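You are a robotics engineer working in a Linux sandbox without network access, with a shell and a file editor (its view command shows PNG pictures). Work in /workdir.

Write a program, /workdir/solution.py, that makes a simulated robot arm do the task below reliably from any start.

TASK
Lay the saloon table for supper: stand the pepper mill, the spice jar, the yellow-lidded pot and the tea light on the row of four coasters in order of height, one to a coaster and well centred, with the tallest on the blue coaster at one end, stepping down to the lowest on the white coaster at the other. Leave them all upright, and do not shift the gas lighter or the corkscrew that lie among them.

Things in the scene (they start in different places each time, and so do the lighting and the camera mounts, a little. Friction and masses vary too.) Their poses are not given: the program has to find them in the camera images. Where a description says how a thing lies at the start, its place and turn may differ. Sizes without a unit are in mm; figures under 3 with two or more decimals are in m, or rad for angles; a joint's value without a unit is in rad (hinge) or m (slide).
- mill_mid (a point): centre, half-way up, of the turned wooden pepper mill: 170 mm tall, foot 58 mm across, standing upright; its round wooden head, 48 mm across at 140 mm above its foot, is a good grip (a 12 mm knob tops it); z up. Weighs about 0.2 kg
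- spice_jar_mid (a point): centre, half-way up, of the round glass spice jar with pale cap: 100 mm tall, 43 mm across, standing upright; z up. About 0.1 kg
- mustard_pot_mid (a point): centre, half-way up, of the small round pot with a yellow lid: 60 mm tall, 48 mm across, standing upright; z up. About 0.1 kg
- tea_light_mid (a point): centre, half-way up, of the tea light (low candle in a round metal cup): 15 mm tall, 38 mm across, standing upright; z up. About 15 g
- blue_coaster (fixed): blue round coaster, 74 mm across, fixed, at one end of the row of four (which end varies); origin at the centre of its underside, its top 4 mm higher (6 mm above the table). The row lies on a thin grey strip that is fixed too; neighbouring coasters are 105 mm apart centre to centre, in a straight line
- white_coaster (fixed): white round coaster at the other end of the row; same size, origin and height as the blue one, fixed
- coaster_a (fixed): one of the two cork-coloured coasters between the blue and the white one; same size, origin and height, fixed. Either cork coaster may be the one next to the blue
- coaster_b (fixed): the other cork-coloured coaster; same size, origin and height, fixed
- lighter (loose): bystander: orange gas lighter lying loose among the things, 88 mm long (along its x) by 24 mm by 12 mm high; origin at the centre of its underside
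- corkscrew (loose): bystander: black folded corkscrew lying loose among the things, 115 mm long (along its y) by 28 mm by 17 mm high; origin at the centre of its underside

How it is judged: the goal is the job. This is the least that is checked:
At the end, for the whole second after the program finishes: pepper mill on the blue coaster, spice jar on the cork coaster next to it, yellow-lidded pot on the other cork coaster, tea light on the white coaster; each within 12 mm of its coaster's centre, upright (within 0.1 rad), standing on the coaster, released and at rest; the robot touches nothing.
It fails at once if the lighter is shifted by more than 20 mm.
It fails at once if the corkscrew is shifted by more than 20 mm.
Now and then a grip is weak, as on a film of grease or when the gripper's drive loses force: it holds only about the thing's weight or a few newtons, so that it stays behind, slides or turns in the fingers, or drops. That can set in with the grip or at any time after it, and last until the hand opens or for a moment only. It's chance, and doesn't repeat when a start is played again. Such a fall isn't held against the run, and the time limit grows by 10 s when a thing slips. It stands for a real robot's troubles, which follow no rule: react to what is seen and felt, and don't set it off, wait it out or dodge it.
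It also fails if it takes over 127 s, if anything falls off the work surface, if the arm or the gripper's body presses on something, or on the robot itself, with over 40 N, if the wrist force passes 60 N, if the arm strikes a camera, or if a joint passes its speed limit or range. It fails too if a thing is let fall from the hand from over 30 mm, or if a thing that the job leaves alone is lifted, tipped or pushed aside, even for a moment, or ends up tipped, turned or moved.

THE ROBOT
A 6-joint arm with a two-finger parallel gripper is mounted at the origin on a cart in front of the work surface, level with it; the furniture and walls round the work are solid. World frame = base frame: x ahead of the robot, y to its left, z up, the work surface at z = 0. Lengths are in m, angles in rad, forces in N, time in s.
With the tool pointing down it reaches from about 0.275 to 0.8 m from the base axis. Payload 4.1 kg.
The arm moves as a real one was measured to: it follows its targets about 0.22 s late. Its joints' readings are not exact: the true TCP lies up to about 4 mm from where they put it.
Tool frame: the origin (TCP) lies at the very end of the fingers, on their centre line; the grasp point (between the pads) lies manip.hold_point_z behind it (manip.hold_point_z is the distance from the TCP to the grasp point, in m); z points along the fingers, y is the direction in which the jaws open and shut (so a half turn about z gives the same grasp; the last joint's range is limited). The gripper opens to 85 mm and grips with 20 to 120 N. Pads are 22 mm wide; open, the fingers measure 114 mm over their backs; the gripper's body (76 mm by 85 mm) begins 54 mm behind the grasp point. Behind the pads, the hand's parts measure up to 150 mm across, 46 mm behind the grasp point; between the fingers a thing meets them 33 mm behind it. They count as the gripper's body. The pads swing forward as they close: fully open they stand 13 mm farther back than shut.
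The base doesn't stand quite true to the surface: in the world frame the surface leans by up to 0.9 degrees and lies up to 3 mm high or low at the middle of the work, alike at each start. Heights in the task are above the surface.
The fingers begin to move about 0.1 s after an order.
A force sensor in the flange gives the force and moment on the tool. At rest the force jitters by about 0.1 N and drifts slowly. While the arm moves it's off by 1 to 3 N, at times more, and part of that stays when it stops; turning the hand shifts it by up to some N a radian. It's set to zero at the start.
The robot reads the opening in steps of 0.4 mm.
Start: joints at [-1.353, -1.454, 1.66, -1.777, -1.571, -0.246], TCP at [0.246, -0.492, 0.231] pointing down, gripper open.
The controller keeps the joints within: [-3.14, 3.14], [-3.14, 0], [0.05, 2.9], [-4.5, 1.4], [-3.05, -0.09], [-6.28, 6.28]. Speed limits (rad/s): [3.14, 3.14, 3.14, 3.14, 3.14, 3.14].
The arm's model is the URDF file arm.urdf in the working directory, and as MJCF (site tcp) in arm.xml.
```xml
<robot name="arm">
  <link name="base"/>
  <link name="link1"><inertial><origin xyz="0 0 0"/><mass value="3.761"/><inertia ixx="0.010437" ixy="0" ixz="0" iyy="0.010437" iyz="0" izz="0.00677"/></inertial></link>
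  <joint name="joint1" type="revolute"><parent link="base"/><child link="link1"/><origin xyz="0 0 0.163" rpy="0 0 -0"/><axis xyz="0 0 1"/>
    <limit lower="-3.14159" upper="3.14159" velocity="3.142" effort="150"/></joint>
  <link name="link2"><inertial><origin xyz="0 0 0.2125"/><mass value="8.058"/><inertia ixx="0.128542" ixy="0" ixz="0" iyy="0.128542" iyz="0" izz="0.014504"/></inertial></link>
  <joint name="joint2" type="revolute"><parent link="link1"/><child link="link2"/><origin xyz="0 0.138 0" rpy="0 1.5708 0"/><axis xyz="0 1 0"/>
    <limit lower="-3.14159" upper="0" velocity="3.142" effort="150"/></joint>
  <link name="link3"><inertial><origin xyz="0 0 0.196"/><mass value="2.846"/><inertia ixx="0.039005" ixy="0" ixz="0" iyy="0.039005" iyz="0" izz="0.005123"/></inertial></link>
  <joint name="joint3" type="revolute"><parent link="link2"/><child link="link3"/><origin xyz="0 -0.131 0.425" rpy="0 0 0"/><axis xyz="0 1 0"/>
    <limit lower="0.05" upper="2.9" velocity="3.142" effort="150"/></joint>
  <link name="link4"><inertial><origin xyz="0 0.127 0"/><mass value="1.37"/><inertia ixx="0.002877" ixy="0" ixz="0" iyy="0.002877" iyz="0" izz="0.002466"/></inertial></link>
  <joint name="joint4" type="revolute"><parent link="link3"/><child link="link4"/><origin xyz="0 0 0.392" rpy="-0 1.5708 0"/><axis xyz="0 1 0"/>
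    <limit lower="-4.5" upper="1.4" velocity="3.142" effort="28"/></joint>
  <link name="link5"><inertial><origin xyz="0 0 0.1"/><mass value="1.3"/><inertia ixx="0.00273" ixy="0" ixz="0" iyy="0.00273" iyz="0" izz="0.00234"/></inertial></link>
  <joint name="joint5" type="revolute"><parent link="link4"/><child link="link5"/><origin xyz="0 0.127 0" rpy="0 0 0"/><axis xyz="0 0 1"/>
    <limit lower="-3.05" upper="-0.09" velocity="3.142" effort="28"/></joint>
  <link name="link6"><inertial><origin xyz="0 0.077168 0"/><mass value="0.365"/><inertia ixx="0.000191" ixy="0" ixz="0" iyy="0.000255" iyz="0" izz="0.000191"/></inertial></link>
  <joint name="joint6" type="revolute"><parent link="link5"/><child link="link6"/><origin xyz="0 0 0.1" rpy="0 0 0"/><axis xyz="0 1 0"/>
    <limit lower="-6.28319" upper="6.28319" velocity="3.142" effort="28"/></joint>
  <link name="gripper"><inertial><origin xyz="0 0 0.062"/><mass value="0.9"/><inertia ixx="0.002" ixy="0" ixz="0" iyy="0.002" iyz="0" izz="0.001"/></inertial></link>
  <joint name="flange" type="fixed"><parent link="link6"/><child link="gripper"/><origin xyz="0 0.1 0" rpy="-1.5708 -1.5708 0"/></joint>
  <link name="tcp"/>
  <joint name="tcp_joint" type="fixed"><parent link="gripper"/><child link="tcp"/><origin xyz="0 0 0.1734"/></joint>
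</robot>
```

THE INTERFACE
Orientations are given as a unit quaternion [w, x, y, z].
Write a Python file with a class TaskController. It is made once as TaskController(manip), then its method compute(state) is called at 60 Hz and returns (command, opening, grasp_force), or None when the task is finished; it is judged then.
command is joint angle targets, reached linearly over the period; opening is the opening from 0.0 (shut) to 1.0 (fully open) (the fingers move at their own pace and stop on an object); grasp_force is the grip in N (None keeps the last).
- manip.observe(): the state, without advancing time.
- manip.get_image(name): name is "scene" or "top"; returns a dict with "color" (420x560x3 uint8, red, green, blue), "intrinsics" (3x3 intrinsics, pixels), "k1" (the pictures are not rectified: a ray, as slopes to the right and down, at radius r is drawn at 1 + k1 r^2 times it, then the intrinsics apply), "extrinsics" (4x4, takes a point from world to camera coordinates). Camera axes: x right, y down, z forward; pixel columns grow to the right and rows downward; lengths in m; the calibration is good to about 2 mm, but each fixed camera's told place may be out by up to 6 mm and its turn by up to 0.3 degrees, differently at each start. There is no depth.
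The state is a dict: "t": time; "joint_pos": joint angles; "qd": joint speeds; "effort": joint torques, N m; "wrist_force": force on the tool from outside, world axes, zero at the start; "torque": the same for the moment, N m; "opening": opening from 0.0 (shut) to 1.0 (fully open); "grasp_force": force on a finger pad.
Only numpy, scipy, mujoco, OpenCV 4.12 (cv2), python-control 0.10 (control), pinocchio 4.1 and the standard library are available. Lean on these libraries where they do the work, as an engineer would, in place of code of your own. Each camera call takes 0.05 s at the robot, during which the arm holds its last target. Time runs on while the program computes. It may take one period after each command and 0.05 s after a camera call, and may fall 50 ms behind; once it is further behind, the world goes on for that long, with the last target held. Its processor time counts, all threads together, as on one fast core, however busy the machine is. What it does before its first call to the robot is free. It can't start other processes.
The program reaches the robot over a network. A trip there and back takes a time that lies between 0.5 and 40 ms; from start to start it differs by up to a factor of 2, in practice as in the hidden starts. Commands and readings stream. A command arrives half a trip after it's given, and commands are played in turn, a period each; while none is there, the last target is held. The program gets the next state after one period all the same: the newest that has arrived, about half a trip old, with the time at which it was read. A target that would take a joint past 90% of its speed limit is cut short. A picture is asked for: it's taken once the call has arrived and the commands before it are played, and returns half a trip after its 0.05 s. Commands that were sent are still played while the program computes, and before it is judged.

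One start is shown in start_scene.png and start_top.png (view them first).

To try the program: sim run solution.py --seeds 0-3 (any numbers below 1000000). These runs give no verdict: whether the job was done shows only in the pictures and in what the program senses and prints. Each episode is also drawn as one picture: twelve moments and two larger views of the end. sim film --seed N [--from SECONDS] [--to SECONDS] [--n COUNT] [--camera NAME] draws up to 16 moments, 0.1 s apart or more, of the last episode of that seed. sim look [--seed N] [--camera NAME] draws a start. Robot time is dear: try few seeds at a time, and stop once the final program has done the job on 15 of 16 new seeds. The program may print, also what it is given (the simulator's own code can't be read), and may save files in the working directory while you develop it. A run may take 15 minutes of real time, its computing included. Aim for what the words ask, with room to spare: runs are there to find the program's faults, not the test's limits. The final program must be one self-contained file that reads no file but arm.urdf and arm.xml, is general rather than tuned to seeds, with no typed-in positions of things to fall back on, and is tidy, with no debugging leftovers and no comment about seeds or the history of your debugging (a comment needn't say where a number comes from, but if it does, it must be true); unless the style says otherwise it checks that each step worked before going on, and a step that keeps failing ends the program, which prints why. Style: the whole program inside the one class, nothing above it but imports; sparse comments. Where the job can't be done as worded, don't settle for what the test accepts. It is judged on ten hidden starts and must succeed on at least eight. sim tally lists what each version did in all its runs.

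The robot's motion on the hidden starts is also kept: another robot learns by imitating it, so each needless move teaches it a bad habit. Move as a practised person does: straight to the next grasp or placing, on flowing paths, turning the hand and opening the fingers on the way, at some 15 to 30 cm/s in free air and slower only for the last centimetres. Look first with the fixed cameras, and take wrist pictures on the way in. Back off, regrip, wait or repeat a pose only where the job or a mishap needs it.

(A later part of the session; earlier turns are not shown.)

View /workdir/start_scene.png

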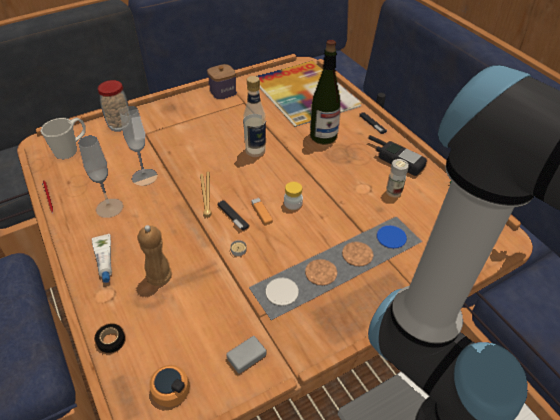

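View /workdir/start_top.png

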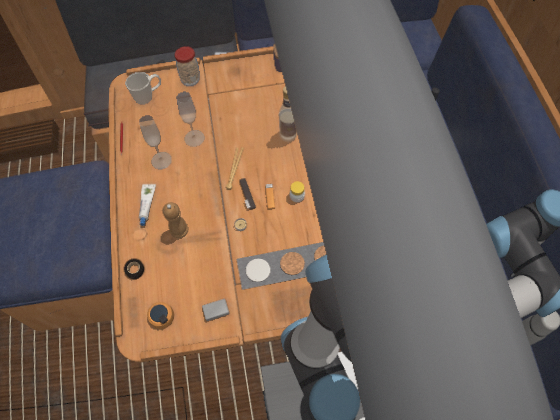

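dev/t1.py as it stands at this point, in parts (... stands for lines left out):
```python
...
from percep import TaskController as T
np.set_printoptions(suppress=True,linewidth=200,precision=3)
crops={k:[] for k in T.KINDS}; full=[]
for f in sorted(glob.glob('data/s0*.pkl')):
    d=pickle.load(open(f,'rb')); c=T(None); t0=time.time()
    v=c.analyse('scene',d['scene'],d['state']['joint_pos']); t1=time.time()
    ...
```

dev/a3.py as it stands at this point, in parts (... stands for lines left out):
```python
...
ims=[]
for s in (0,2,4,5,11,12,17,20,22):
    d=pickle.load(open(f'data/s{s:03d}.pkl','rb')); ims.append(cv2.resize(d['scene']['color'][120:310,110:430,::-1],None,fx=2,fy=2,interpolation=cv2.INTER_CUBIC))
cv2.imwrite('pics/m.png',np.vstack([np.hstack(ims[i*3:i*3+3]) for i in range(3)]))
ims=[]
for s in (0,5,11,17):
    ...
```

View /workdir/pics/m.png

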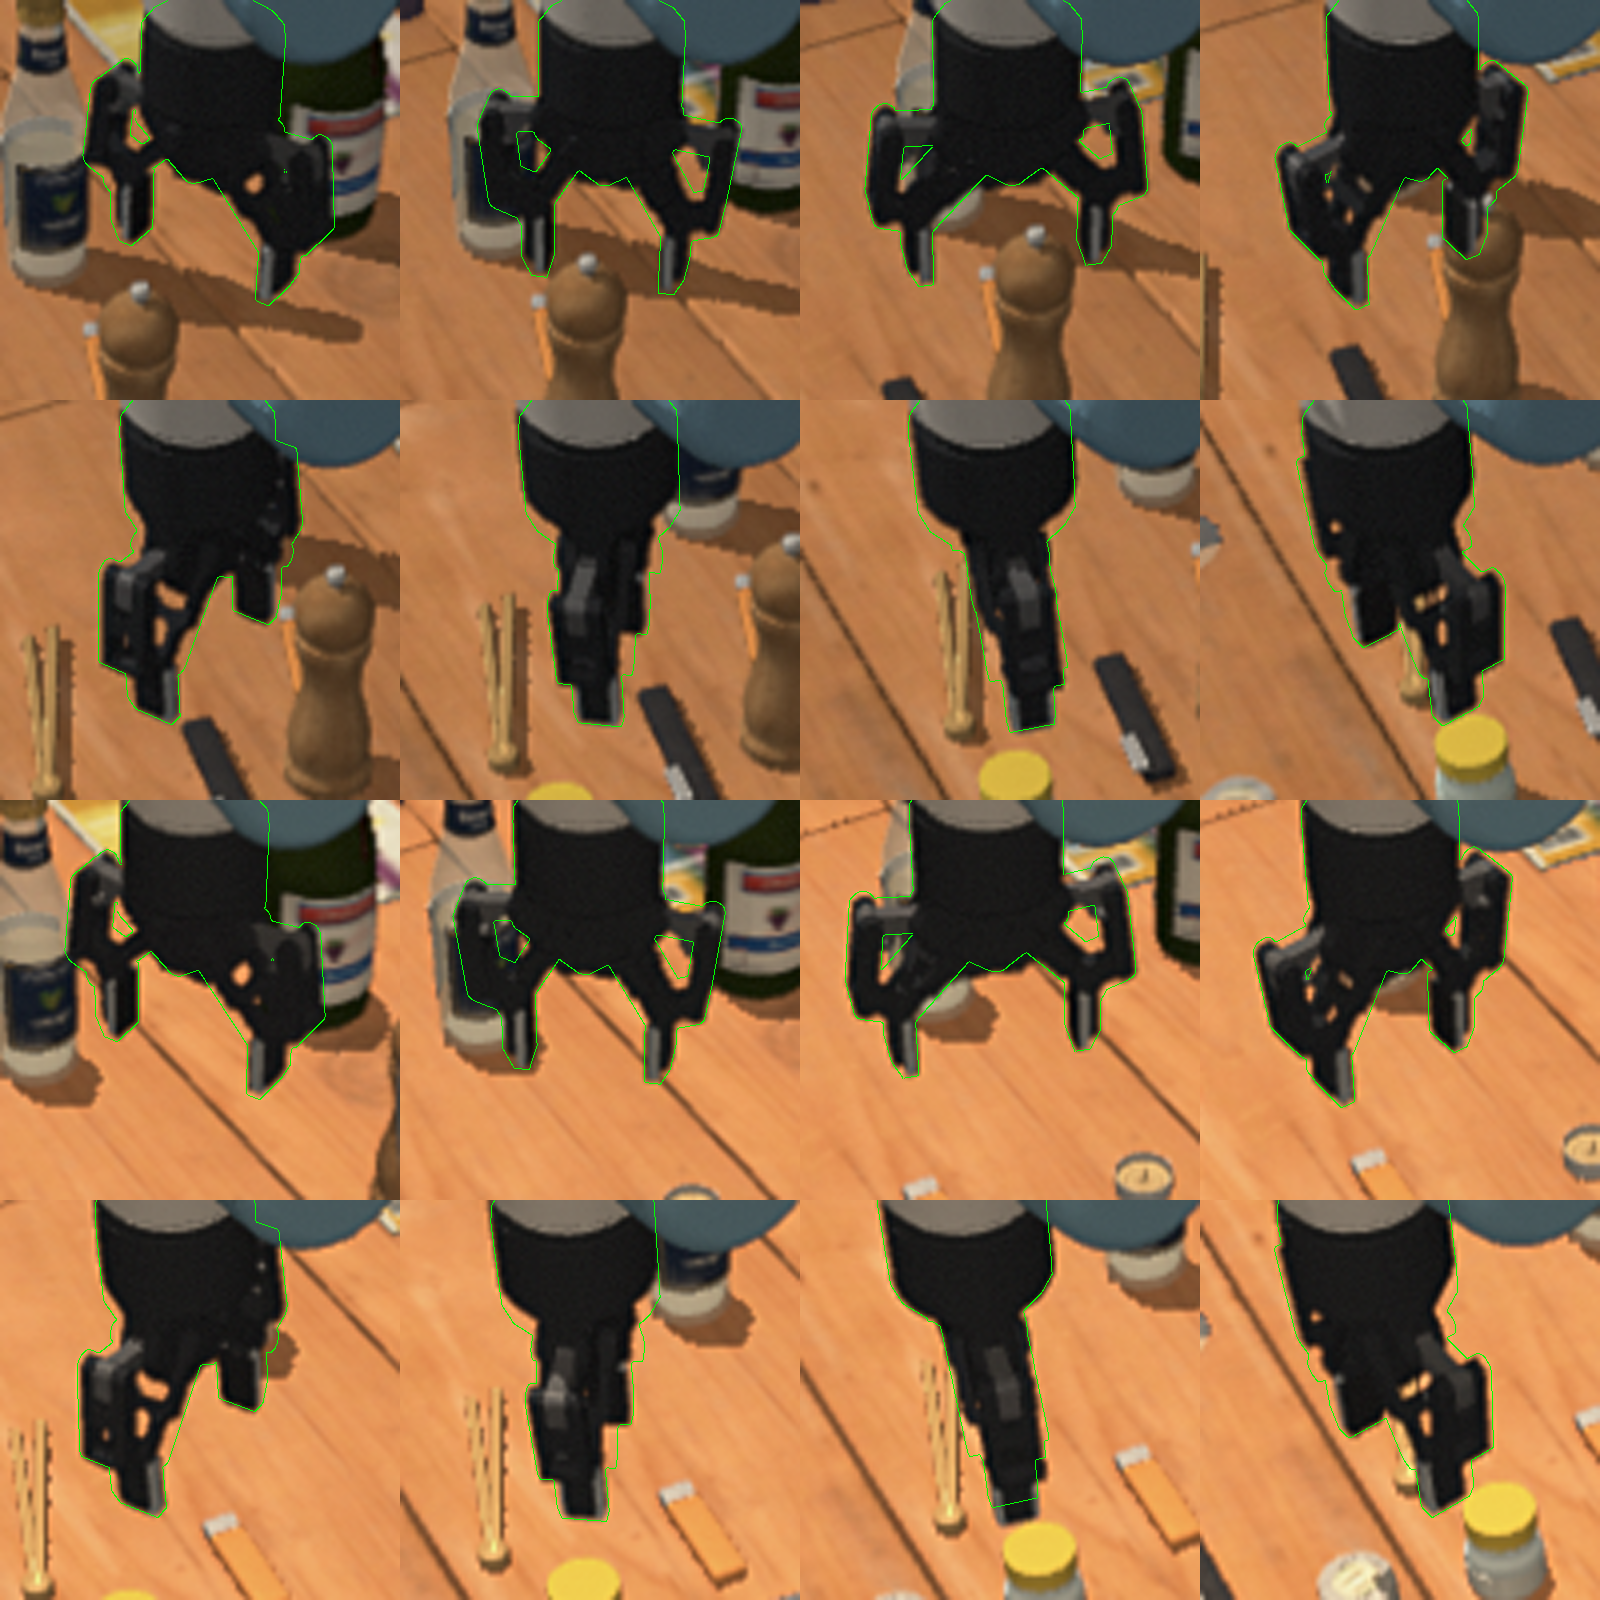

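```bash
cd /workdir; cat > dev/t3.py <<'E'
import sys,time; sys.path.insert(0,'dev')
from common import *
from percep import TaskController as T
np.set_printoptions(suppress=True,linewidth=200,precision=2)
D=[]
for f in sorted(glob.glob('data/hand_*'))+['data/probe.pkl']:
    log,pics,touch=pickle.load(open(f,'rb')); c=T(None); c.analyse('scene',pics[0]['scene'],pics[0]['state']['joint_pos'])
    for p in (pics[1:] if 'hand' in f else pics[-4:]):
        q=p['state']['joint_pos']; D.append((c.analyse('scene',p['scene'],q),*c.forward(q),p['state']['opening']*0.085))
x=dict(back=13.5,tipw=8,ih=18.5,ih2=18.5,fh=13.5,ch=13.5,dh=7,ph=17,r=6,ri=6,z1=95,r1=20,z2=118,R=37.5,py=0.1,pz=85,dz=0,pad=11)
def shape(x,position,axes,gap):
    x={k:v/1000 for k,v in x.items()}
    link=c.linkage(gap); a=np.linspace(0,2*np.pi,16,endpoint=False); ring=np.c_[np.cos(a),np.sin(a)]; tip=link.wrist[1]-0.0445
    plates=[(np.array([(gap/2,tip),(gap/2+x['tipw'],tip),(gap/2+x['back'],tip+0.012),(gap/2+x['back'],tip+0.04),(gap/2,tip+0.04)]),x['pad'])]
    for a,b,half,r in ((link.inner,link.wrist,x['ih'],x['ri']),(link.wrist,link.heel,x['fh'],x['r']),(link.heel,link.knuckle,x['ch'],x['r']),(link.knuckle,link.outer,x['dh'],x['r']),(np.array([x['py'],x['pz']]),link.outer,x['ph'],x['r'])):
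        plates.append((np.vstack([a+r*ring,b+r*ring])+[0,x['dz']],half))
    pieces=[np.vstack([np.c_[np.full(len(f),h),f*[s,-1]] for h in (-half,half)]) for f,half in plates for s in (-1,1)]
    pieces.append(np.vstack([np.c_[r*ring,np.full(16,-z)] for z,r in ((x['z1'],x['r1']),(x['z2'],x['R']),(0.165,x['R']))]))
    return [('black',position+p@axes.T) for p in pieces]
def ev(x): return [c.match(v,v.clear,shape(x,P,R,g),9) for v,P,R,g in D]
def f(x): return np.mean([r[0] for r in ev(x)])
best=f(x); print(best)
for step in (3,2,1,0.5):
  for rep in range(2):
    for k in x:
        if k in('ih2',): continue
        for s in (step,-step):
            while True:
                y=dict(x); y[k]+=s; v=f(y)
                if v>best+2e-4: x,best=y,v
                else: break
  print(best,x)
for r in ev(x): print(round(r[0],2),r[1],round(r[2],2))
E
python3 dev/t3.py
```

```text
0.5835394009947776
0.6695070907473564 {'back': 10.5, 'tipw': 8, 'ih': 15.5, 'ih2': 18.5, 'fh': 7.5, 'ch': 10.5, 'dh': -2, 'ph': 14, 'r': 6, 'ri': 3, 'z1': 98, 'r1': 20, 'z2': 127, 'R': 34.5, 'py': 6.1, 'pz': 82, 'dz': 0, 'pad': 11}
0.6741105407476425 {'back': 8.5, 'tipw': 6, 'ih': 15.5, 'ih2': 18.5, 'fh': 5.5, 'ch': 10.5, 'dh': -2, 'ph': 12, 'r': 6, 'ri': 3, 'z1': 104, 'r1': 20, 'z2': 127, 'R': 34.5, 'py': 6.1, 'pz': 80, 'dz': 0, 'pad': 11}
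0.684390914440155 {'back': 10.5, 'tipw': 7, 'ih': 15.5, 'ih2': 18.5, 'fh': 6.5, 'ch': 11.5, 'dh': -2, 'ph': 12, 'r': 6, 'ri': 4, 'z1': 105, 'r1': 20, 'z2': 128, 'R': 35.5, 'py': 6.1, 'pz': 80, 'dz': 0, 'pad': 10}
0.6858396381139755 {'back': 11.0, 'tipw': 7, 'ih': 15.0, 'ih2': 18.5, 'fh': 6.5, 'ch': 11.5, 'dh': -2, 'ph': 12, 'r': 6, 'ri': 4.5, 'z1': 105, 'r1': 20, 'z2': 128, 'R': 35.5, 'py': 6.1, 'pz': 80, 'dz': 0, 'pad': 9.5}
0.7 [1.29 2.12] 0.81
0.64 [1.37 2.03] 0.8
0.71 [1.27 2.16] 0.8
0.77 [1.3 2. ] 0.77
0.79 [1.13 1.75] 0.73
0.75 [1.11 1.64] 0.68
0.74 [1.25 1.37] 0.66
0.75 [1.54 2.03] 0.72
0.69 [-2.59  0.04] 0.8
0.63 [-2.48  0.08] 0.79
0.69 [-2.73  0.17] 0.79
0.77 [-2.68 -0.25] 0.76
0.77 [-2.86 -0.46] 0.72
0.76 [-3.12 -0.54] 0.66
0.73 [-3.06 -0.91] 0.64
0.72 [-2.51 -0.39] 0.7
0.55 [2.33 1.29] 0.44
0.45 [2.05 0.55] 0.47
0.55 [ 2.3  -0.22] 0.53
0.59 [2.83 1.33] 0.54
```

```bash
cd /workdir; python3 - <<'E'
p=open('dev/percep.py').read()
def cut(a,b): return p[p.index(a):p.index(b)] if b else p[p.index(a):]
head='''from collections import Counter, deque
from itertools import permutations, product
from types import SimpleNamespace as Record

import cv2
import mujoco
import numpy as np
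from scipy.ndimage import gaussian_filter1d, map_coordinates
from scipy.optimize import least_squares, minimize
from scipy.spatial.transform import Rotation


class TaskController:
    """Stands four items on a row of coasters.

    Positions are in the table frame: the base frame tipped so that the table top is z = 0.
    A hand pose is (x, y, z, yaw, tilt), the tilt being about the direction in which the jaws move.
    """

    # Table top in the base frame, z = a + b x + c y, measured by touching it with the fingertips.
    TABLE = (-0.0032, 0.0101, -0.0039)
    AREA = ((0.27, 0.81), (-0.42, 0.42))
    PITCH, COASTER_RADIUS, COASTER_TOP = 0.105, 0.037, 0.006
    UP = np.array([0.0, 0.0, 1.0])
    PERIOD, LEAD = 1 / 60, 0.11
    SPEED, ACCELERATION, TURN_RATE = 0.28, 0.8, 1.3
    FULL_GAP, SPARE_GAP, GRIP_FORCE = 0.085, 0.024, 20.0
    FOUND, CENTRED, TRIES = 0.52, 0.007, 5

'''
kinds=cut("    # In coaster order","    def __init__")
init='''    def __init__(self, manip):
        cv2.setNumThreads(1)
        self.manip = manip
        self.model = mujoco.MjModel.from_xml_path("arm.xml")
        self.data = mujoco.MjData(self.model)
        a, b, c = self.TABLE
        self.table_origin = a * self.UP
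        self.table_axes = Rotation.from_rotvec([c, -b, 0.0]).as_matrix()
        self.correction = {"scene": np.zeros(6), "top": np.zeros(6)}
        self.wood, self.items, self.sightings = {}, {}, []
        self.scene = self.coasters = self.litter = self.held = None
        self.state = self.pose = self.command = None
        self.gap = self.FULL_GAP
        self.forces = deque(maxlen=20)
        self.job = self.lay_table()

    def compute(self, state):
        self.state = state
        self.forces.append(state["wrist_force"])
        try:
            next(self.job)
        except StopIteration:
            return None
        except RuntimeError as trouble:
            print(f"Giving up: {trouble}")
            return None
        return self.command, self.gap / self.FULL_GAP, self.GRIP_FORCE

    # The job

    def lay_table(self):
        self.command = np.array(self.state["joint_pos"])
        position, axes = self.forward(self.command)
        self.pose = np.array([*position, np.arctan2(axes[1, 0], axes[0, 0]), 0.0])
        self.survey()
        tries, idle_looks, rise = Counter(), 0, 0.0
        while True:
            step = self.plan()
            if step:
                tries[step.name] += 1
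                if tries[step.name] > self.TRIES:
                    raise RuntimeError(f"the {step.name} is not on its coaster after {self.TRIES} tries")
                idle_looks = 0
                rise = yield from self.transfer(step, rise)
                continue
            doubtful = [name for name in self.KINDS if name not in self.items or not self.items[name].seen]
            if not doubtful and not rise:
                print("All four items stand on their coasters.")
                return
            idle_looks += 1
            if idle_looks > 3:
                raise RuntimeError(f"cannot see the {' or the '.join(doubtful)}")
            yield from self.stand_back(doubtful, rise, idle_looks)
            rise = 0.0

    def transfer(self, step, rise):
        """Takes one item to its coaster. Returns how far the hand must then rise to be clear."""
        name, kind = step.name, self.KINDS[step.name]
        depth = kind.height - kind.grip + 0.004
        item = self.items[name]
        grasp = np.array([*item.middle[:2], item.middle[2] - kind.height / 2 + kind.grip, step.pick_yaw, 0.0])
        poses = self.schedule(self.route(grasp, rise, depth, kind.width + self.SPARE_GAP), 0.04)
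        if not (yield from self.reach(poses, name, rise, depth)):
            print(f"Met something on the way to the {name}.")
            item.seen = False
            return depth + 0.02
        yield from self.set_fingers(0.0)
        width = self.felt_gap()
        if abs(width - kind.width) > 0.005:
            print(f"The fingers closed to {width * 1000:.0f} mm on the {name}; letting go.")
            yield from self.set_fingers(kind.width + self.SPARE_GAP)
            item.seen = False
            return depth
        del self.items[name]
        self.held = Record(name=name, width=width, middle=np.array([0, 0, kind.grip - kind.height / 2]), axis=-self.UP)
        self.look()
        target = np.array([*self.coaster(name)[:2], self.COASTER_TOP + kind.grip, step.place_yaw, 0.0])
        landed = yield from self.carry(self.schedule(self.route(target, 0.02, 0.02, width), 0.012))
        middle, _ = self.in_hand(self.pose)
        self.held = None
        self.items[name] = Record(middle=np.array([*middle[:2], self.level(middle) + kind.height / 2]), axis=self.UP,
                                  seen=False, shown=0.0)
        yield from self.set_fingers(kind.width + self.SPARE_GAP)
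        if not landed:
            print(f"Lost the {name} on the way.")
        self.look(skip=name)
        return max(kind.height + self.COASTER_TOP + 0.004 - self.pose[2], 0.01)

    def stand_back(self, names, rise, attempt):
        """Moves to the nearest pose that leaves the named items in view, and looks."""
        spots = [self.items[name].middle for name in names if name in self.items]
        if len(spots) < len(names) or attempt > 1:
            spots += [np.array([x, y, 0.0]) for x, y in product((0.45, 0.6, 0.7), (-0.3, -0.1, 0.1, 0.3))]
        height = self.pose[2] + rise + 0.04
        shifts = product((0, 0.06, -0.06, 0.12), np.arange(-0.7, 0.71, 0.07), (0, 0.08, 0.16))
        options = [np.array([self.pose[0] + x, self.pose[1] + y, height + z, self.pose[3], 0.0]) for x, y, z in shifts]
        options = np.array([pose for pose in options if self.within_reach(pose)])
        costs = np.linalg.norm(options[:, :3] - self.pose[:3], axis=1)
        costs += 10 * (self.clearance(options, self.balls(self.items), self.gap) < 0.02)
        best = (np.inf, self.pose)
        for index in np.argsort(costs):
            if costs[index] < best[0]:
                hidden = self.hidden(options[index], spots).sum()
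                best = min(best, (costs[index] + hidden, options[index]), key=lambda option: option[0])
        for _ in self.play(self.schedule(self.route(best[1], rise, 0.0, self.gap), 0.1)):
            yield
        yield from self.settle()
        self.look(thorough=True)

    def coaster(self, name):
        return self.coasters[list(self.KINDS).index(name)]

    def level(self, point):
        on_coaster = np.linalg.norm(self.coasters[:, :2] - point[:2], axis=1).min() < self.COASTER_RADIUS
        return self.COASTER_TOP if on_coaster else 0.0

    def is_placed(self, name):
        item = self.items[name]
        return item.axis[2] > 0.99 and np.linalg.norm(item.middle[:2] - self.coaster(name)[:2]) < self.CENTRED

    def in_hand(self, pose):
        axes = self.hand_axes(pose)
        return pose[..., :3] + axes @ self.held.middle, axes @ self.held.axis

    # Planning

    def plan(self):
        """First step of the cheapest order of work, weighing travel and turning against room for the hand."""
        names = [name for name, item in self.items.items() if not self.is_placed(name)]
        if not names or not all(self.items[name].seen for name in names):
            return None
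        yaws = self.pose[3] + np.radians(np.arange(-90, 91, 7.5))
        turns = 0.05 * np.abs(yaws[:, None] - yaws)
        known, best = {}, (np.inf, None)
        for order in permutations(names):
            total, spot, facing, first = 0.0, self.pose[:2], len(yaws) // 2, None
            for count, name in enumerate(order):
                key = name, frozenset(order[:count])
                if key not in known:
                    known[key] = self.step_costs(*key, yaws) + turns
                costs = known[key] + turns[facing][:, None]
                pick, facing = np.unravel_index(costs.argmin(), costs.shape)
                total += costs.min() + np.linalg.norm(self.items[name].middle[:2] - spot)
                spot = self.coaster(name)[:2]
                first = first or Record(name=name, pick_yaw=yaws[pick], place_yaw=yaws[facing])
            best = min(best, (total, first), key=lambda option: option[0])
        return best[1]

    def step_costs(self, name, done, yaws):
        """Cost of moving an item, for each yaw at its grasp (rows) and at its coaster (columns)."""
        kind, item, goal = self.KINDS[name], self.items[name], self.coaster(name)
        others = {other: Record(middle=self.coaster(other) + self.UP * self.KINDS[other].height / 2, axis=self.UP)
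                  if other in done else record for other, record in self.items.items() if other != name}
        balls = self.balls(others)

        def crowding(spot, height, obstacles):
            poses = np.array([[*spot[:2], height, yaw, 0.0] for yaw in yaws])
            room = self.clearance(poses, obstacles, kind.width + self.SPARE_GAP)
            return 12 * np.maximum(0.025 - room, 0) + 200 * np.maximum(0.008 - room, 0)

        litter = self.litter_balls(name, unknown=not done) if kind.grip < 0.018 else np.empty((0, 4))
        costs = crowding(item.middle, kind.grip, np.vstack([balls, litter]))[:, None] + crowding(goal, kind.grip + goal[2], balls)
        line = np.linspace(item.middle[:2], goal[:2], 20)
        gaps = np.linalg.norm(line[:, None] - balls[:, :2], axis=2).min(0) - balls[:, 3] - kind.radius
        costs += balls[gaps < 0.02, 2].max(initial=0)
        costs += 5 * (np.linalg.norm(balls[:, :2] - goal[:2], axis=1) < balls[:, 3] + kind.radius + 0.005).any()
        if not done:
            costs += 1 - item.shown
            if not self.sightings:
                above = np.array([*item.middle[:2], kind.height + 0.06, self.pose[3], 0.0])
                costs += self.hidden(above, above[:3] + np.outer([0, 0.08], self.UP), hand=False).sum()
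        return costs

    def item_balls(self, name, middle, axis):
        kind = self.KINDS[name]
        half = max(kind.height / 2 - 0.4 * kind.radius, 0)
        steps = np.linspace(-half, half, 1 + int(np.ceil(2 * half / kind.radius)))
        return middle[..., None, :] + steps[:, None] * axis[..., None, :]

    def balls(self, items):
        """Obstacles as rows of (x, y, z, radius)."""
        return np.array([[*centre, self.KINDS[name].radius] for name, item in items.items()
                         for centre in self.item_balls(name, item.middle, item.axis)]).reshape(-1, 4)

    def litter_balls(self, name, unknown):
        """Whatever lies flat on the table near an item and, if asked, the spots there not yet seen."""
        item = self.items[name]
        own = self.footprint([self.item_shape(name, item.middle, item.axis)])
        rows, columns = np.nonzero(((self.litter > 0) | unknown & (self.litter < 0)) & ~own)
        keep = (rows % 2 == 0) & (columns % 2 == 0)
        points = self.unproject(self.scene.cam, np.c_[columns[keep], rows[keep]], 0.004)
        points = points[np.linalg.norm(points - item.middle, axis=1) < 0.09]
        return np.c_[points[:, :2], np.full((len(points), 2), [0.015, 0.002])]

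    def clearance(self, poses, balls, gap):
        """Least distance to the obstacles from the hand, and from what it holds, at each pose."""
        poses = np.asarray(poses)
        link = self.linkage(gap)
        # Boxes round the fingertips, links, knuckles, body and flange: half length, half width, from, to.
        boxes = np.array([(0.011, gap / 2 + 0.0145, link.wrist[1] - 0.0445, 0.05), (0.019, link.heel[0] + 0.008, 0.04, 0.1),
                          (0.014, link.knuckle[0] + 0.008, 0.07, 0.12), (0.038, 0.043, 0.073, 0.2), (0.06, 0.06, 0.2, 0.33)])
        local = (balls[:, :3] - poses[:, None, :3]) @ self.hand_axes(poses)
        x, y, z = np.abs(local[..., :1]), np.abs(local[..., 1:2]), -local[..., 2:]
        outside = x - boxes[:, 0], y - boxes[:, 1], np.maximum(boxes[:, 2] - z, z - boxes[:, 3])
        distances = np.sqrt(sum(np.maximum(part, 0) ** 2 for part in outside)).min(-1)
        if self.held:
            centres = self.item_balls(self.held.name, self.held.middle, self.held.axis)
            apart = np.sqrt(((local[:, :, None] - centres) ** 2).sum(-1)).min(-1)
            distances = np.minimum(distances, apart - self.KINDS[self.held.name].radius)
        return (distances - balls[:, 3]).min(-1, initial=1.0)

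    def within_reach(self, pose):
        return 0.33 < np.hypot(*pose[:2]) < 0.76 and 0.24 < pose[0] < 0.72 and -0.52 < pose[1] < 0.38

    def hidden(self, pose, spots, hand=True):
        """Which spots the robot would hide from the scene camera at this pose."""
        centres, radii = self.arm_balls(self.inverse(pose, 6))
        if hand:
            centres = np.vstack([centres, pose[:3] + np.outer([0.05, 0.1, 0.15], self.UP)])
            radii = np.r_[radii, 0.05, 0.06, 0.04]
        rays = np.reshape(spots, (-1, 1, 3)) - self.scene.cam.place
        offsets = centres - self.scene.cam.place
        along = np.minimum((rays * offsets).sum(-1) / (rays ** 2).sum(-1), 1)
        return (np.linalg.norm(offsets - along[..., None] * rays, axis=-1) < radii + 0.015).any(-1)

    def route(self, goal, rise, drop, gap):
        """Straight up by `rise`, over in the shortest arch that clears everything, straight down by `drop`."""
        lift = np.eye(5)[2]
        start, end = self.pose + rise * lift, goal + drop * lift
        across = np.r_[(end - start)[:2], 0, 0, 0]
        span = np.linalg.norm(across)
        side = np.array([-across[1], across[0], 0, 0, 0])
        balls = self.balls(self.items)
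        unseen = [kind.height for name, kind in self.KINDS.items()
                  if name not in self.items and not (self.held and self.held.name == name)]

        def arch(up, down, swerve, count):
            u = np.linspace(0, 1, count)[:, None]
            second = start + (up * lift if rise else across / 3 + (up - heights[0]) * lift)
            third = end + (down * lift if drop else -across / 3 + (down - heights[0]) * lift)
            path = (1 - u) ** 3 * start + 3 * u * (1 - u) ** 2 * second + 3 * u * u * (1 - u) * third + u ** 3 * end
            path[:, 3:] = start[3:] + u * u * (3 - 2 * u) * (end - start)[3:]
            return path + swerve * side * 16 * (u * (1 - u)) ** 2

        heights = min(0.05, 0.3 * span) + np.array([0, 0.03, 0.06, 0.1, 0.15, 0.21, 0.28])
        shapes = list(product(heights, heights, (0, 0.12, -0.12, 0.25, -0.25)))
        paths = np.array([arch(*shape, 25) for shape in shapes])
        lengths = np.linalg.norm(np.diff(paths[..., :3], axis=1), axis=2).sum(1)
        lengths += [0.1 * abs(swerve) + 0.2 * max(0, 0.25 * span - min(up, down)) * (not self.held) for up, down, swerve in shapes]
        best = (np.inf, None)
        for index in np.argsort(lengths):
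            if lengths[index] >= best[0]:
                break
            path = paths[index]
            room = self.clearance(path, balls, gap)
            near = [np.linalg.norm(path[:, :3] - path[k, :3], axis=1) for k in (0, -1)]
            wanted = np.minimum(np.minimum(room[0] + 0.12 * near[0], room[-1] + 0.12 * near[1]) - 0.002, 0.02)
            shortfall = max((wanted - room).max(), path[:, 0].max() - max(0.72, start[0], end[0]), 0)
            if unseen:
                below = self.KINDS[self.held.name].grip if self.held else 0
                shortfall = max(shortfall, max(unseen) + 0.02 + below - path[8:17, 2].min())
            best = min(best, (lengths[index] + 50 * shortfall, shapes[index]), key=lambda option: option[0])
        return np.vstack([np.linspace(self.pose, start, 30), arch(*best[1], 200), np.linspace(end, goal, 30)])

    def schedule(self, path, last_speed):
        """One pose for each period along the path, easing through bends and toward the end."""
        metric = np.array([1, 1, 1] + [self.SPEED / self.TURN_RATE] * 2)
        along = np.r_[0, np.linalg.norm(np.diff(path * metric, axis=0), axis=1).cumsum()]
        even, step = np.linspace(0, along[-1] + 1e-6, max(int(along[-1] / 0.001), 5), retstep=True)
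        path = np.array([np.interp(even, along, column) for column in path.T]).T
        bend = np.linalg.norm(gaussian_filter1d(np.gradient(np.gradient(path[:, :3], axis=0), axis=0), 4, axis=0), axis=1)
        speed = np.minimum(step * np.sqrt(self.ACCELERATION / (bend + 1e-12)), self.SPEED)
        speed = np.minimum(speed, last_speed + 3.5 * (even[-1] - even))
        speed[[0, -1]] = 0
        gain = 2 * self.ACCELERATION * even
        squared = np.minimum.accumulate(speed ** 2 - gain) + gain
        speed = np.sqrt(np.maximum(np.minimum.accumulate((squared + gain)[::-1])[::-1] - gain, 0))
        times = np.r_[0, (2 * step / (speed[1:] + speed[:-1])).cumsum()]
        ticks = np.arange(-4 * self.PERIOD, times[-1] + 5 * self.PERIOD, self.PERIOD)
        poses = np.array([np.interp(ticks, times, column) for column in path.T]).T
        return gaussian_filter1d(poses, 2.0, axis=0, mode="nearest", truncate=2.0)

    # Moving

    def aim(self, pose, velocity=0.0):
        """Commands a pose, leading it by its velocity to offset the arm's lag."""
        self.pose = np.array(pose)
        self.command = self.inverse(self.pose + self.LEAD * velocity, 2)

    def play(self, poses, start=1):
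        for index in range(start, len(poses)):
            self.aim(poses[index], (poses[min(index + 1, len(poses) - 1)] - poses[index]) / self.PERIOD)
            yield index

    def brake(self, poses, index):
        for place in index + np.linspace(1, 0, 18).cumsum():
            place = min(place + self.LEAD / self.PERIOD / 2, len(poses) - 1)
            self.aim([np.interp(place, np.arange(len(poses)), column) for column in poses.T])
            yield

    def settle(self):
        for _ in range(40):
            if np.linalg.norm(self.felt_position() - self.pose[:3]) < 0.0007:
                return
            yield

    def recoil(self, lift):
        """Stops at a contact. The target runs ahead of the arm, so it is briefly drawn back past it."""
        here = self.felt_position() + lift * self.UP
        back = np.clip(here - self.pose[:3], -0.01, 0.01)
        for share in (3, 3, 2, 1, 0, 0):
            self.aim([*(here + share * back), *self.pose[3:]])
            yield

    def felt_position(self):
        return self.forward(self.state["joint_pos"])[0]

    def felt_gap(self):
        return self.state["opening"] * self.FULL_GAP

    def jolt(self):
        """Recent change in the wrist force; the slow drift of the reading drops out."""
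        return self.forces[-1] - np.median(self.forces, axis=0)

    def set_fingers(self, gap):
        self.gap = gap
        readings = deque(maxlen=4)
        for tick in range(90):
            yield
            readings.append(self.felt_gap())
            if abs(readings[-1] - gap) < 0.001 or tick > 14 and np.ptp(readings) < 0.0005:
                return

    def reach(self, poses, name, rise, depth):
        """Brings the open hand round an item. Until the camera is tied to the hand, takes a picture on the way in."""
        glance = None
        if not self.sightings:
            left = np.linalg.norm(poses[:, :3] - poses[-1, :3], axis=1)
            glance = np.count_nonzero(left > depth + 0.075)
        start, clear = 1, self.pose[2] + rise - 0.001
        while True:
            for index in self.play(poses, start):
                if self.pose[2] > clear:
                    self.gap = self.KINDS[name].width + self.SPARE_GAP
                yield
                if np.linalg.norm(self.jolt()) > 10:
                    yield from self.recoil(0.003)
                    return False
                if index == glance:
                    break
            else:
                yield from self.settle()
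                return True
            before, began = self.items[name].middle, self.state["t"]
            self.aim(poses[index + 3], (poses[index + 4] - poses[index + 3]) / self.PERIOD)
            yield
            self.sight_hand(self.take_picture("scene"), 1.0)
            start = index + min(round((self.state["t"] - began) / self.PERIOD) + 1, 10)
            blend = self.ramp(np.arange(len(poses)), start, min(start + 18, len(poses) - 2))
            poses[:, :3] += np.outer(blend * blend * (3 - 2 * blend), self.items[name].middle - before)

    def carry(self, poses):
        """Carries the held item until it is felt to stand. False if it is lost on the way."""
        for index in self.play(poses):
            yield
            if self.felt_gap() < 0.009:
                yield from self.brake(poses, index)
                return False
            left = np.linalg.norm(self.pose[:3] - poses[-1, :3])
            if self.jolt()[2] > (2 if left < 0.005 else 6) and index > len(poses) / 2:
                yield from self.recoil(0.0)
                return True
        for _ in range(40):
            self.aim(self.pose - np.eye(5)[2] * 0.008 * self.PERIOD)
            yield
            if self.jolt()[2] > 1.5:
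                yield from self.recoil(0.0)
                return True
        return self.felt_gap() > 0.009

    # Kinematics

    @staticmethod
    def hand_axes(pose):
        cos, sin, lean_cos, lean_sin = np.cos(pose[..., 3]), np.sin(pose[..., 3]), np.cos(pose[..., 4]), np.sin(pose[..., 4])
        rows = [cos * lean_cos, sin, -cos * lean_sin, sin * lean_cos, -cos, -sin * lean_sin, -lean_sin, 0 * cos, -lean_cos]
        return np.stack(rows, -1).reshape(*pose.shape[:-1], 3, 3)

    def inverse(self, pose, steps):
        joints, wanted, jacobian = self.command.copy(), self.hand_axes(pose), np.zeros((6, 6))
        for _ in range(steps):
            position, axes = self.forward(joints)
            mujoco.mj_comPos(self.model, self.data)
            mujoco.mj_jacSite(self.model, self.data, jacobian[:3], jacobian[3:], 0)
            error = np.array([pose[:3] - position, cv2.Rodrigues(wanted @ axes.T)[0].ravel()]) @ self.table_axes.T
            change = np.linalg.solve(jacobian, error.ravel())
            joints += change / max(1, 2 * np.abs(change).max())
        return joints

'''
kin=cut("    def forward","    # Cameras")
seeing='''    # Keeping track of the table

    def survey(self):
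        view = self.take_picture("scene")
        self.coasters, quality = self.find_row(view)
        if quality < 0.3:
            raise RuntimeError("cannot find the row of coasters")
        self.litter = np.full(view.clear.shape, -1, np.int8)
        self.calibrate()
        self.track(view, thorough=True)

    def look(self, skip=None, thorough=False):
        view = self.take_picture("scene")
        self.sight_hand(view, 0.5)
        self.track(view, skip, thorough)

    def take_picture(self, name):
        picture = self.manip.get_image(name)
        self.state = self.manip.observe()
        joints = self.state["joint_pos"] - 0.05 * self.state["qd"]
        view = self.analyse(name, picture, joints)
        view.picture, view.hand = picture, self.forward(joints)
        view.hand_shape = self.hand_shape(*view.hand, self.felt_gap())
        if name == "scene":
            self.scene = view
        return view

    def held_shapes(self):
        return [self.item_shape(self.held.name, *self.in_hand(self.pose))] if self.held else []

    def footprint(self, shapes, view=None):
        """Mask of the pixels that the shapes cover, with a little to spare."""
        view = view or self.scene
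        mask = np.zeros_like(view.clear)
        self.paint(view.cam, [piece for shape in shapes for piece in shape], mask, lambda _: 1)
        return cv2.dilate(mask, np.ones((3, 3), np.uint8)) > 0

    def sight_hand(self, view, doubt):
        """Compares where the camera sees the hand with where the joints put it."""
        shapes = [self.item_shape(name, item.middle, item.axis) for name, item in self.items.items()] + self.held_shapes()
        clear = view.clear * ~self.footprint(shapes)
        score, shift, shown = self.match(view, clear, view.hand_shape, 4 if self.sightings else 10)
        if score > 0.5 and shown > 0.45:
            point = view.hand[0] - 0.05 * view.hand[1][:, 2]
            self.sightings.append((point, self.project(view.cam, point) + shift, doubt))
            self.calibrate()

    def calibrate(self):
        """Corrects the scene camera's pose by the sightings of the hand and the known length of the row."""
        view, old = self.scene, self.scene.cam
        ends, level = self.project(old, self.coasters[[0, -1]]), self.coasters[0, 2]

        def residuals(correction):
            cam = self.camera("scene", view.picture, correction)
            length = np.linalg.norm(np.diff(self.unproject(cam, ends, level), axis=0))
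            misses = [(self.project(cam, point) - pixel) / doubt for point, pixel, doubt in self.sightings]
            return np.concatenate([correction / np.repeat([0.004, 0.003], 3), [(length - 3 * self.PITCH) / 0.0007], *misses])

        self.correction["scene"] = least_squares(residuals, self.correction["scene"], method="lm", ftol=1e-3).x
        view.cam = self.camera("scene", view.picture, self.correction["scene"])
        self.coasters = self.unproject(view.cam, self.project(old, self.coasters), level)
        for item in self.items.values():
            if item.seen:
                item.middle = self.unproject(view.cam, self.project(old, item.middle), item.middle[2])

    def track(self, view, skip=None, thorough=False):
        """Confirms each item where it is thought to be, searches for the rest and notes what else lies about."""
        free = view.clear * ~self.footprint([view.hand_shape] + self.held_shapes())
        masks = {name: self.footprint([self.item_shape(name, item.middle, item.axis)]) for name, item in self.items.items()}
        for name in self.KINDS:
            if name == skip or self.held and name == self.held.name:
                continue
            item, clear = self.items.get(name), free.copy()
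            for other, mask in masks.items():
                if other != name and (not item or self.distance(self.items[other]) < self.distance(item)):
                    clear[mask] = 0
            if item:
                fit = self.fit_item(view, clear, name, item.middle, item.axis, [5])
                expected = self.match(view, clear, self.item_shape(name, item.middle, item.axis), 1)[2]
                if expected < 0.6 and not (thorough and not item.seen):
                    continue
                if fit.score > self.FOUND - 0.1:
                    if fit.shown > item.shown - 0.1 or not item.seen:
                        self.items[name] = fit
                    continue
                del self.items[name], masks[name]
            fit = self.find_item(view, clear, name)
            if fit:
                self.items[name] = fit
                masks[name] = self.footprint([self.item_shape(name, fit.middle, fit.axis)])
        for mask in masks.values():
            free[mask] = 0
        self.note_litter(view, cv2.erode(free, np.ones((3, 3), np.uint8)) > 0)

    def distance(self, item):
        return np.linalg.norm(item.middle[:2] - self.scene.cam.place[:2])

    def find_item(self, view, clear, name):
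        half = self.KINDS[name].height / 2
        fit = self.search_item(view, clear, name, [self.UP], half)
        if self.level(fit.middle):
            middle = self.unproject(view.cam, self.project(view.cam, fit.middle), half + self.COASTER_TOP)
            fit = self.fit_item(view, clear, name, middle, self.UP, [2])
        return fit if fit.score > self.FOUND else None

    def note_litter(self, view, free):
        marks = (np.maximum(view.maps["black"], view.maps["orange"]) > 0.5).astype(np.uint8)
        along = (self.coasters[-1] - self.coasters[0]) / 3 / self.PITCH
        strip = [self.coasters[end] + 0.056 * (out * along + side * np.cross(self.UP, along))
                 for end, out in ((0, -1), (-1, 1)) for side in (-1, 1)]
        self.paint(view.cam, [("grey", np.array(strip))], marks, lambda _: 0)
        marks = cv2.morphologyEx(marks, cv2.MORPH_OPEN, np.ones((3, 3), np.uint8))
        fresh = free & (self.litter < 0)
        self.litter[fresh] = marks[fresh]

'''
rest=cut("    # Cameras",None)
a=rest.index("        plates = [(np.array"); b=rest.index('        return [("black"')
rest=rest[:a]+'''        pad = np.array([(0, 0), (0.007, 0), (0.011, 0.012), (0.011, 0.04), (0, 0.04)]) + [gap / 2, tip]
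        bars = ((link.inner, link.wrist, 0.0045, 0.015), (link.wrist, link.heel, 0.006, 0.0065),
                (link.heel, link.knuckle, 0.006, 0.0115), (link.knuckle, link.outer, 0.006, 0.002),
                ((0.006, 0.08), link.outer, 0.006, 0.012))
        plates = [(pad, 0.01)] + [(np.vstack([a + r * ring, b + r * ring]), half) for a, b, r, half in bars]
        pieces = [np.vstack([np.c_[np.full(len(flat), x), flat * [side, -1]] for x in (-half, half)])
                  for flat, half in plates for side in (-1, 1)]
        body = ((0.105, 0.02), (0.128, 0.0355), (0.165, 0.0355))
        pieces.append(np.vstack([np.c_[r * ring, np.full(16, -z)] for z, r in body]))
'''+rest[b:]
rest=rest.replace("score=score, shown=shown)","score=score, shown=shown, seen=True)")
rest=rest.replace("""        self.cands = [self.fit_item(view, clear, name, fit.middle, fit.axis, [4, 2]) for fit in fits]
        return max(self.cands, key=lambda fit: fit.score)""","""        fits = [self.fit_item(view, clear, name, fit.middle, fit.axis, [4, 2]) for fit in fits]
        return max(fits, key=lambda fit: fit.score)""")
open('solution.py','w').write(head+kinds+init+kin+seeing+rest)
E
cat > dev/wrap.txt <<'E'


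Base = TaskController
import pickle, time
class TaskController(Base):
    def __init__(s, manip):
        super().__init__(manip); s.f=None; s.ev=[]
    def put(s,*rec):
        if s.f is None: s.ev.append(rec); return
        for r in s.ev+[rec]: pickle.dump(r,s.f)
        s.ev=[]; s.f.flush()
    def take_picture(s,name):
        v=super().take_picture(name)
        if s.f is None:
            key=int(abs(v.picture['extrinsics'][0,3])*1e7); print('key',key); s.f=open('data/run_%d.pkl'%key,'wb')
        s.put('pic',name,v.picture,s.state,dict(s.correction)); return v
    def compute(s,st):
        t=time.process_time(); r=super().compute(st); t=time.process_time()-t
        s.put('st',st,None if r is None else (r[0].copy(),r[1]),s.pose.copy(),s.held.name if s.held else None,t)
        if r is None:
            print('t=%.1f'%st['t'],'FINAL',{n[:3]:(np.round((i.middle-s.coaster(n))[:2]*1000,1).tolist(),round(float(getattr(i,'score',0)),2)) for n,i in s.items.items()})
        return r
    def sight_hand(s,view,doubt):
        n=len(s.sightings); cam=view.cam; super().sight_hand(view,doubt)
        s.put('note','%.2f hand %s'%(s.state['t'],np.round(s.sightings[-1][1]-s.project(cam,s.sightings[-1][0]),2) if len(s.sightings)>n else None))
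    def track(s,*a,**k):
        super().track(*a,**k)
        s.put('note','   items '+' '.join('%s%s %.2f/%.1f%s'%(n[:3],np.round(i.middle[:2]*1000,1),getattr(i,'score',0),i.shown,'' if i.seen else '?') for n,i in s.items.items()))
    def transfer(s,step,*a):
        s.put('note','%.2f step %s'%(s.state['t'],step)); return (yield from super().transfer(step,*a))
    def set_fingers(s,gap):
        yield from super().set_fingers(gap)
        s.put('note','%.2f fingers %.1f -> %.1f force %.1f at %s'%(s.state['t'],gap*1000,s.felt_gap()*1000,s.state['grasp_force'],np.round(s.felt_position()*1000,1)))
E
cat > dev/go.sh <<'E'
#!/bin/bash
cd /workdir; cat solution.py dev/wrap.txt ${2:-/dev/null} > dev/run.py
sim run dev/run.py --seeds $1 | tee data/last.txt | grep -v "key \|printed:\|drawn"
python3 - <<'P'
import re,os
t=open('data/last.txt').read()
for blk in re.split(r'(?m)^(?=seed \d+:)',t):
    m=re.match(r'seed (\d+):.*?key (\d+)',blk,re.S)
    if m: os.rename(f'data/run_{m[2]}.pkl',f'data/r{m[1]}.pkl')
P
E
chmod +x dev/go.sh
cat > dev/rd.py <<'E'
import pickle,sys,numpy as np
def load(s):
    f=open(f'/workdir/data/r{s}.pkl','rb'); R=[]
    while True:
        try: R.append(pickle.load(f))
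        except Exception: return R
if __name__=='__main__':
    for s in sys.argv[1:]:
        print('== seed',s)
        for r in load(s):
            if r[0]=='note': print(r[1])
            if r[0]=='st' and r[5]>0.03: print('   cpu %.2f at %.2f'%(r[5],r[1]['t']))
E
cat > dev/dry.py <<'E'
# Offline check of survey, planning and the first route on saved start pictures
import sys,time; sys.path.insert(0,'.'); sys.path.insert(0,'dev')
from common import *
from solution import TaskController as T
np.set_printoptions(suppress=True,linewidth=200,precision=3)
class M:
    def __init__(s,d): s.d=d
    def get_image(s,n): return s.d[n]
    def observe(s): return s.d['state']
ims=[]
for f in sorted(glob.glob('data/s0*.pkl')):
    d=pickle.load(open(f,'rb')); c=T(M(d)); t=time.time(); c.compute(d['state']); t=time.time()-t
    im=d['scene']['color'][...,::-1].copy(); im[c.litter>0]=(255,0,255); im[c.litter<0]//=2
    out=[]; rise=0; c.sightings=[]
    while (st:=c.plan()):
        k=c.KINDS[st.name]; it=c.items[st.name]; g=np.array([*it.middle[:2],k.grip,st.pick_yaw,0]); dep=k.height-k.grip+.004
        t1=time.time(); P=c.schedule(c.route(g,rise,dep,k.width+.024),.04); t1=time.time()-t1; c.pose=g
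        del c.items[st.name]; from types import SimpleNamespace as R
        c1=c.clearance(P,c.balls(c.items),k.width+.024).min()
        c.held=R(name=st.name,middle=np.array([0,0,k.grip-k.height/2]),axis=-c.UP); g=np.array([*c.coaster(st.name)[:2],k.grip+.006,st.place_yaw,0])
        Q=c.schedule(c.route(g,.02,.02,k.width),.012); c2=c.clearance(Q,c.balls(c.items),k.width).min(); c.pose=g; c.held=None; rise=dep; c.sightings=[1]
        c.items[st.name]=R(middle=c.coaster(st.name)+c.UP*k.height/2,axis=c.UP,seen=True,shown=1)
        out.append(f'{st.name[:3]} y{st.pick_yaw:.1f}/{st.place_yaw:.1f} T{len(P)/60:.1f}/{len(Q)/60:.1f} c{c1*1000:.0f}/{c2*1000:.0f} h{(Q[:,2].max()-k.grip)*1000:.0f}')
        cv2.polylines(im,[c.project(c.scene.cam,Q[:,:3]-[0,0,k.grip]).round().astype(np.int32)],False,(0,255,0))
    print(f[-7:-4],f'{t:.2f} {t1:.3f}',' | '.join(out)); ims.append(im[110:350,90:490])
cv2.imwrite('pics/m.png',np.vstack([np.hstack(ims[i*4:i*4+4]) for i in range(6)]))
E
python3 dev/dry.py
```

```text
000 0.31 0.009 yel y-1.1/-1.1 T3.1/1.8 c35/44 h50 | pep y-1.1/-1.1 T2.2/2.9 c-24/19 h83 | spi y-1.1/-1.1 T2.0/2.0 c-29/28 h60 | tea y-1.1/-1.1 T2.0/2.2 c-22/32 h61
001 0.31 0.009 pep y-1.1/-1.1 T3.1/2.0 c126/63 h60 | yel y-1.1/-1.1 T2.0/3.0 c-29/21 h132 | spi y-1.2/-1.2 T2.0/2.4 c-24/28 h61 | tea y-1.2/-1.2 T2.0/2.2 c-22/39 h61
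002 0.31 0.010 pep y-1.1/-1.1 T3.5/2.9 c32/29 h61 | yel y-1.1/-1.1 T2.5/1.9 c-29/111 h60 | spi y-1.5/-1.5 T2.3/2.8 c-24/21 h103 | tea y-1.5/-1.5 T1.7/2.4 c-22/20 h72
003 0.33 0.010 pep y-1.1/-1.1 T3.4/2.4 c82/23 h83 | yel y-1.1/-1.1 T2.0/1.9 c-29/73 h60 | spi y-1.1/-1.1 T2.2/2.4 c-24/28 h61 | tea y-1.1/-1.1 T2.3/3.1 c-22/28 h61
004 0.33 0.011 yel y-1.1/-1.1 T3.0/1.7 c65/92 h47 | pep y-1.1/-1.1 T2.1/2.6 c-24/51 h61 | spi y-1.6/-1.6 T2.4/3.0 c-29/24 h103 | tea y-1.6/-1.6 T1.9/2.6 c-22/20 h103
005 0.32 0.010 pep y-1.1/-1.1 T3.8/2.3 c140/72 h61 | spi y-1.9/-1.9 T2.3/2.7 c-29/20 h110 | yel y-1.9/-1.9 T2.5/2.8 c-22/21 h72 | tea y-1.9/-1.9 T1.9/1.7 c-24/46 h49
006 0.30 0.009 pep y-1.1/-1.1 T3.8/2.8 c140/53 h61 | spi y-1.1/-1.1 T2.0/2.1 c-29/20 h73 | yel y-1.1/-1.1 T2.4/2.7 c-22/21 h72 | tea y-1.1/-1.1 T2.0/2.2 c-24/37 h61
007 0.31 0.009 spi y-1.1/-1.1 T3.4/2.2 c57/90 h61 | yel y-1.1/-1.1 T2.1/2.3 c-22/25 h61 | pep y-1.1/-1.1 T2.4/3.0 c-24/32 h61 | tea y-1.1/-1.1 T2.4/1.8 c-29/35 h51
008 0.33 0.010 pep y-1.1/-1.1 T3.2/2.1 c133/92 h61 | yel y-1.1/-1.1 T2.0/2.2 c-29/58 h61 | spi y-1.1/-1.1 T2.1/2.7 c-24/21 h112 | tea y-1.1/-1.1 T2.3/2.1 c-22/41 h61
009 0.38 0.010 pep y-1.1/-1.1 T3.0/2.1 c88/85 h61 | yel y-1.1/-1.1 T2.0/2.4 c-29/26 h61 | spi y-1.1/-1.1 T2.0/2.3 c-24/20 h73 | tea y-1.1/-1.1 T2.7/2.2 c-22/43 h61
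010 0.36 0.010 yel y-1.1/-1.1 T3.2/1.8 c43/38 h55 | pep y-1.1/-1.1 T2.3/3.1 c-24/22 h94 | spi y-1.1/-1.1 T2.1/2.1 c-29/27 h61 | tea y-1.1/-1.1 T2.2/2.0 c-22/48 h60
011 0.34 0.010 pep y-1.1/-1.1 T3.3/2.2 c160/63 h61 | spi y-1.2/-1.2 T2.1/2.7 c-29/21 h125 | yel y-1.2/-1.2 T2.1/2.4 c-22/32 h61 | tea y-1.2/-1.2 T2.2/2.2 c-24/38 h61
012 0.34 0.010 spi y-1.1/-1.1 T3.4/1.7 c85/63 h47 | pep y-1.1/-1.1 T2.5/2.2 c-22/54 h61 | yel y-1.1/-1.1 T2.9/2.1 c-29/30 h61 | tea y-1.1/-1.1 T1.8/2.3 c-24/32 h61
013 0.35 0.010 pep y-1.1/-1.1 T3.0/2.0 c129/106 h61 | yel y-1.1/-1.1 T2.2/2.8 c-29/48 h61 | spi y-1.2/-1.2 T2.1/2.5 c-24/27 h61 | tea y-0.6/-0.8 T2.1/2.0 c-22/31 h60
014 0.34 0.011 pep y-1.1/-1.1 T3.5/2.3 c140/146 h61 | spi y-1.1/-1.1 T2.7/2.4 c-29/31 h61 | yel y-1.1/-1.1 T2.6/2.2 c-22/39 h61 | tea y-1.1/-1.1 T2.5/3.0 c-24/24 h61
015 0.35 0.010 pep y-1.1/-1.1 T3.7/2.1 c157/52 h61 | spi y-1.1/-1.1 T3.2/2.9 c-29/30 h123 | yel y-1.1/-1.1 T2.4/2.1 c-22/41 h61 | tea y-1.1/-1.1 T2.0/2.5 c-24/20 h61
016 0.34 0.010 spi y-1.1/-1.1 T3.1/1.9 c62/62 h58 | yel y-1.1/-1.1 T2.2/2.8 c-22/19 h73 | pep y-1.1/-1.1 T2.1/2.6 c-24/32 h61 | tea y-1.1/-1.1 T2.9/2.0 c-29/36 h60
017 0.35 0.011 yel y-1.1/-0.5 T3.7/2.7 c52/26 h61 | pep y-0.5/-0.5 T1.8/2.1 c-24/39 h61 | spi y-1.2/-1.2 T2.4/3.1 c-29/19 h151 | tea y-2.2/-2.2 T2.0/2.4 c-22/21 h83
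018 0.35 0.011 yel y-1.1/-1.1 T3.6/2.2 c29/29 h61 | spi y-1.1/-1.1 T2.8/2.5 c-24/56 h61 | pep y-1.1/-1.1 T2.7/3.1 c-22/21 h61 | tea y-1.1/-1.1 T2.1/2.2 c-29/32 h61
019 0.34 0.010 spi y-1.1/-1.1 T3.1/2.2 c104/32 h61 | pep y-1.1/-1.1 T2.1/2.0 c-22/52 h60 | yel y-1.1/-1.1 T3.1/2.5 c-29/30 h61 | tea y-1.1/-1.1 T1.7/2.1 c-24/34 h61
020 0.37 0.010 spi y-1.8/-1.8 T3.7/2.2 c28/32 h61 | pep y-1.8/-1.8 T2.1/1.7 c-22/54 h45 | yel y-1.8/-1.8 T2.8/2.1 c-29/39 h61 | tea y-1.8/-1.8 T1.6/2.0 c-24/22 h60
021 0.28 0.010 spi y-1.1/-1.1 T3.2/1.8 c188/239 h52 | yel y-1.1/-1.1 T2.4/3.1 c-22/20 h152 | pep y-1.1/-1.1 T2.6/3.5 c-24/19 h125
022 0.33 0.010 spi y-1.1/-1.1 T3.5/2.3 c76/23 h61 | pep y-1.1/-1.1 T2.4/2.1 c-22/54 h61 | yel y-1.1/-1.1 T2.9/2.2 c-29/37 h61 | tea y-1.1/-1.1 T1.8/2.2 c-24/40 h61
023 0.34 0.010 spi y-1.1/-1.1 T3.2/1.8 c68/78 h52 | pep y-1.1/-1.1 T2.6/2.3 c-22/54 h61 | yel y-1.1/-1.1 T2.6/2.1 c-29/27 h61 | tea y-1.1/-1.1 T2.0/1.8 c-24/31 h55
```

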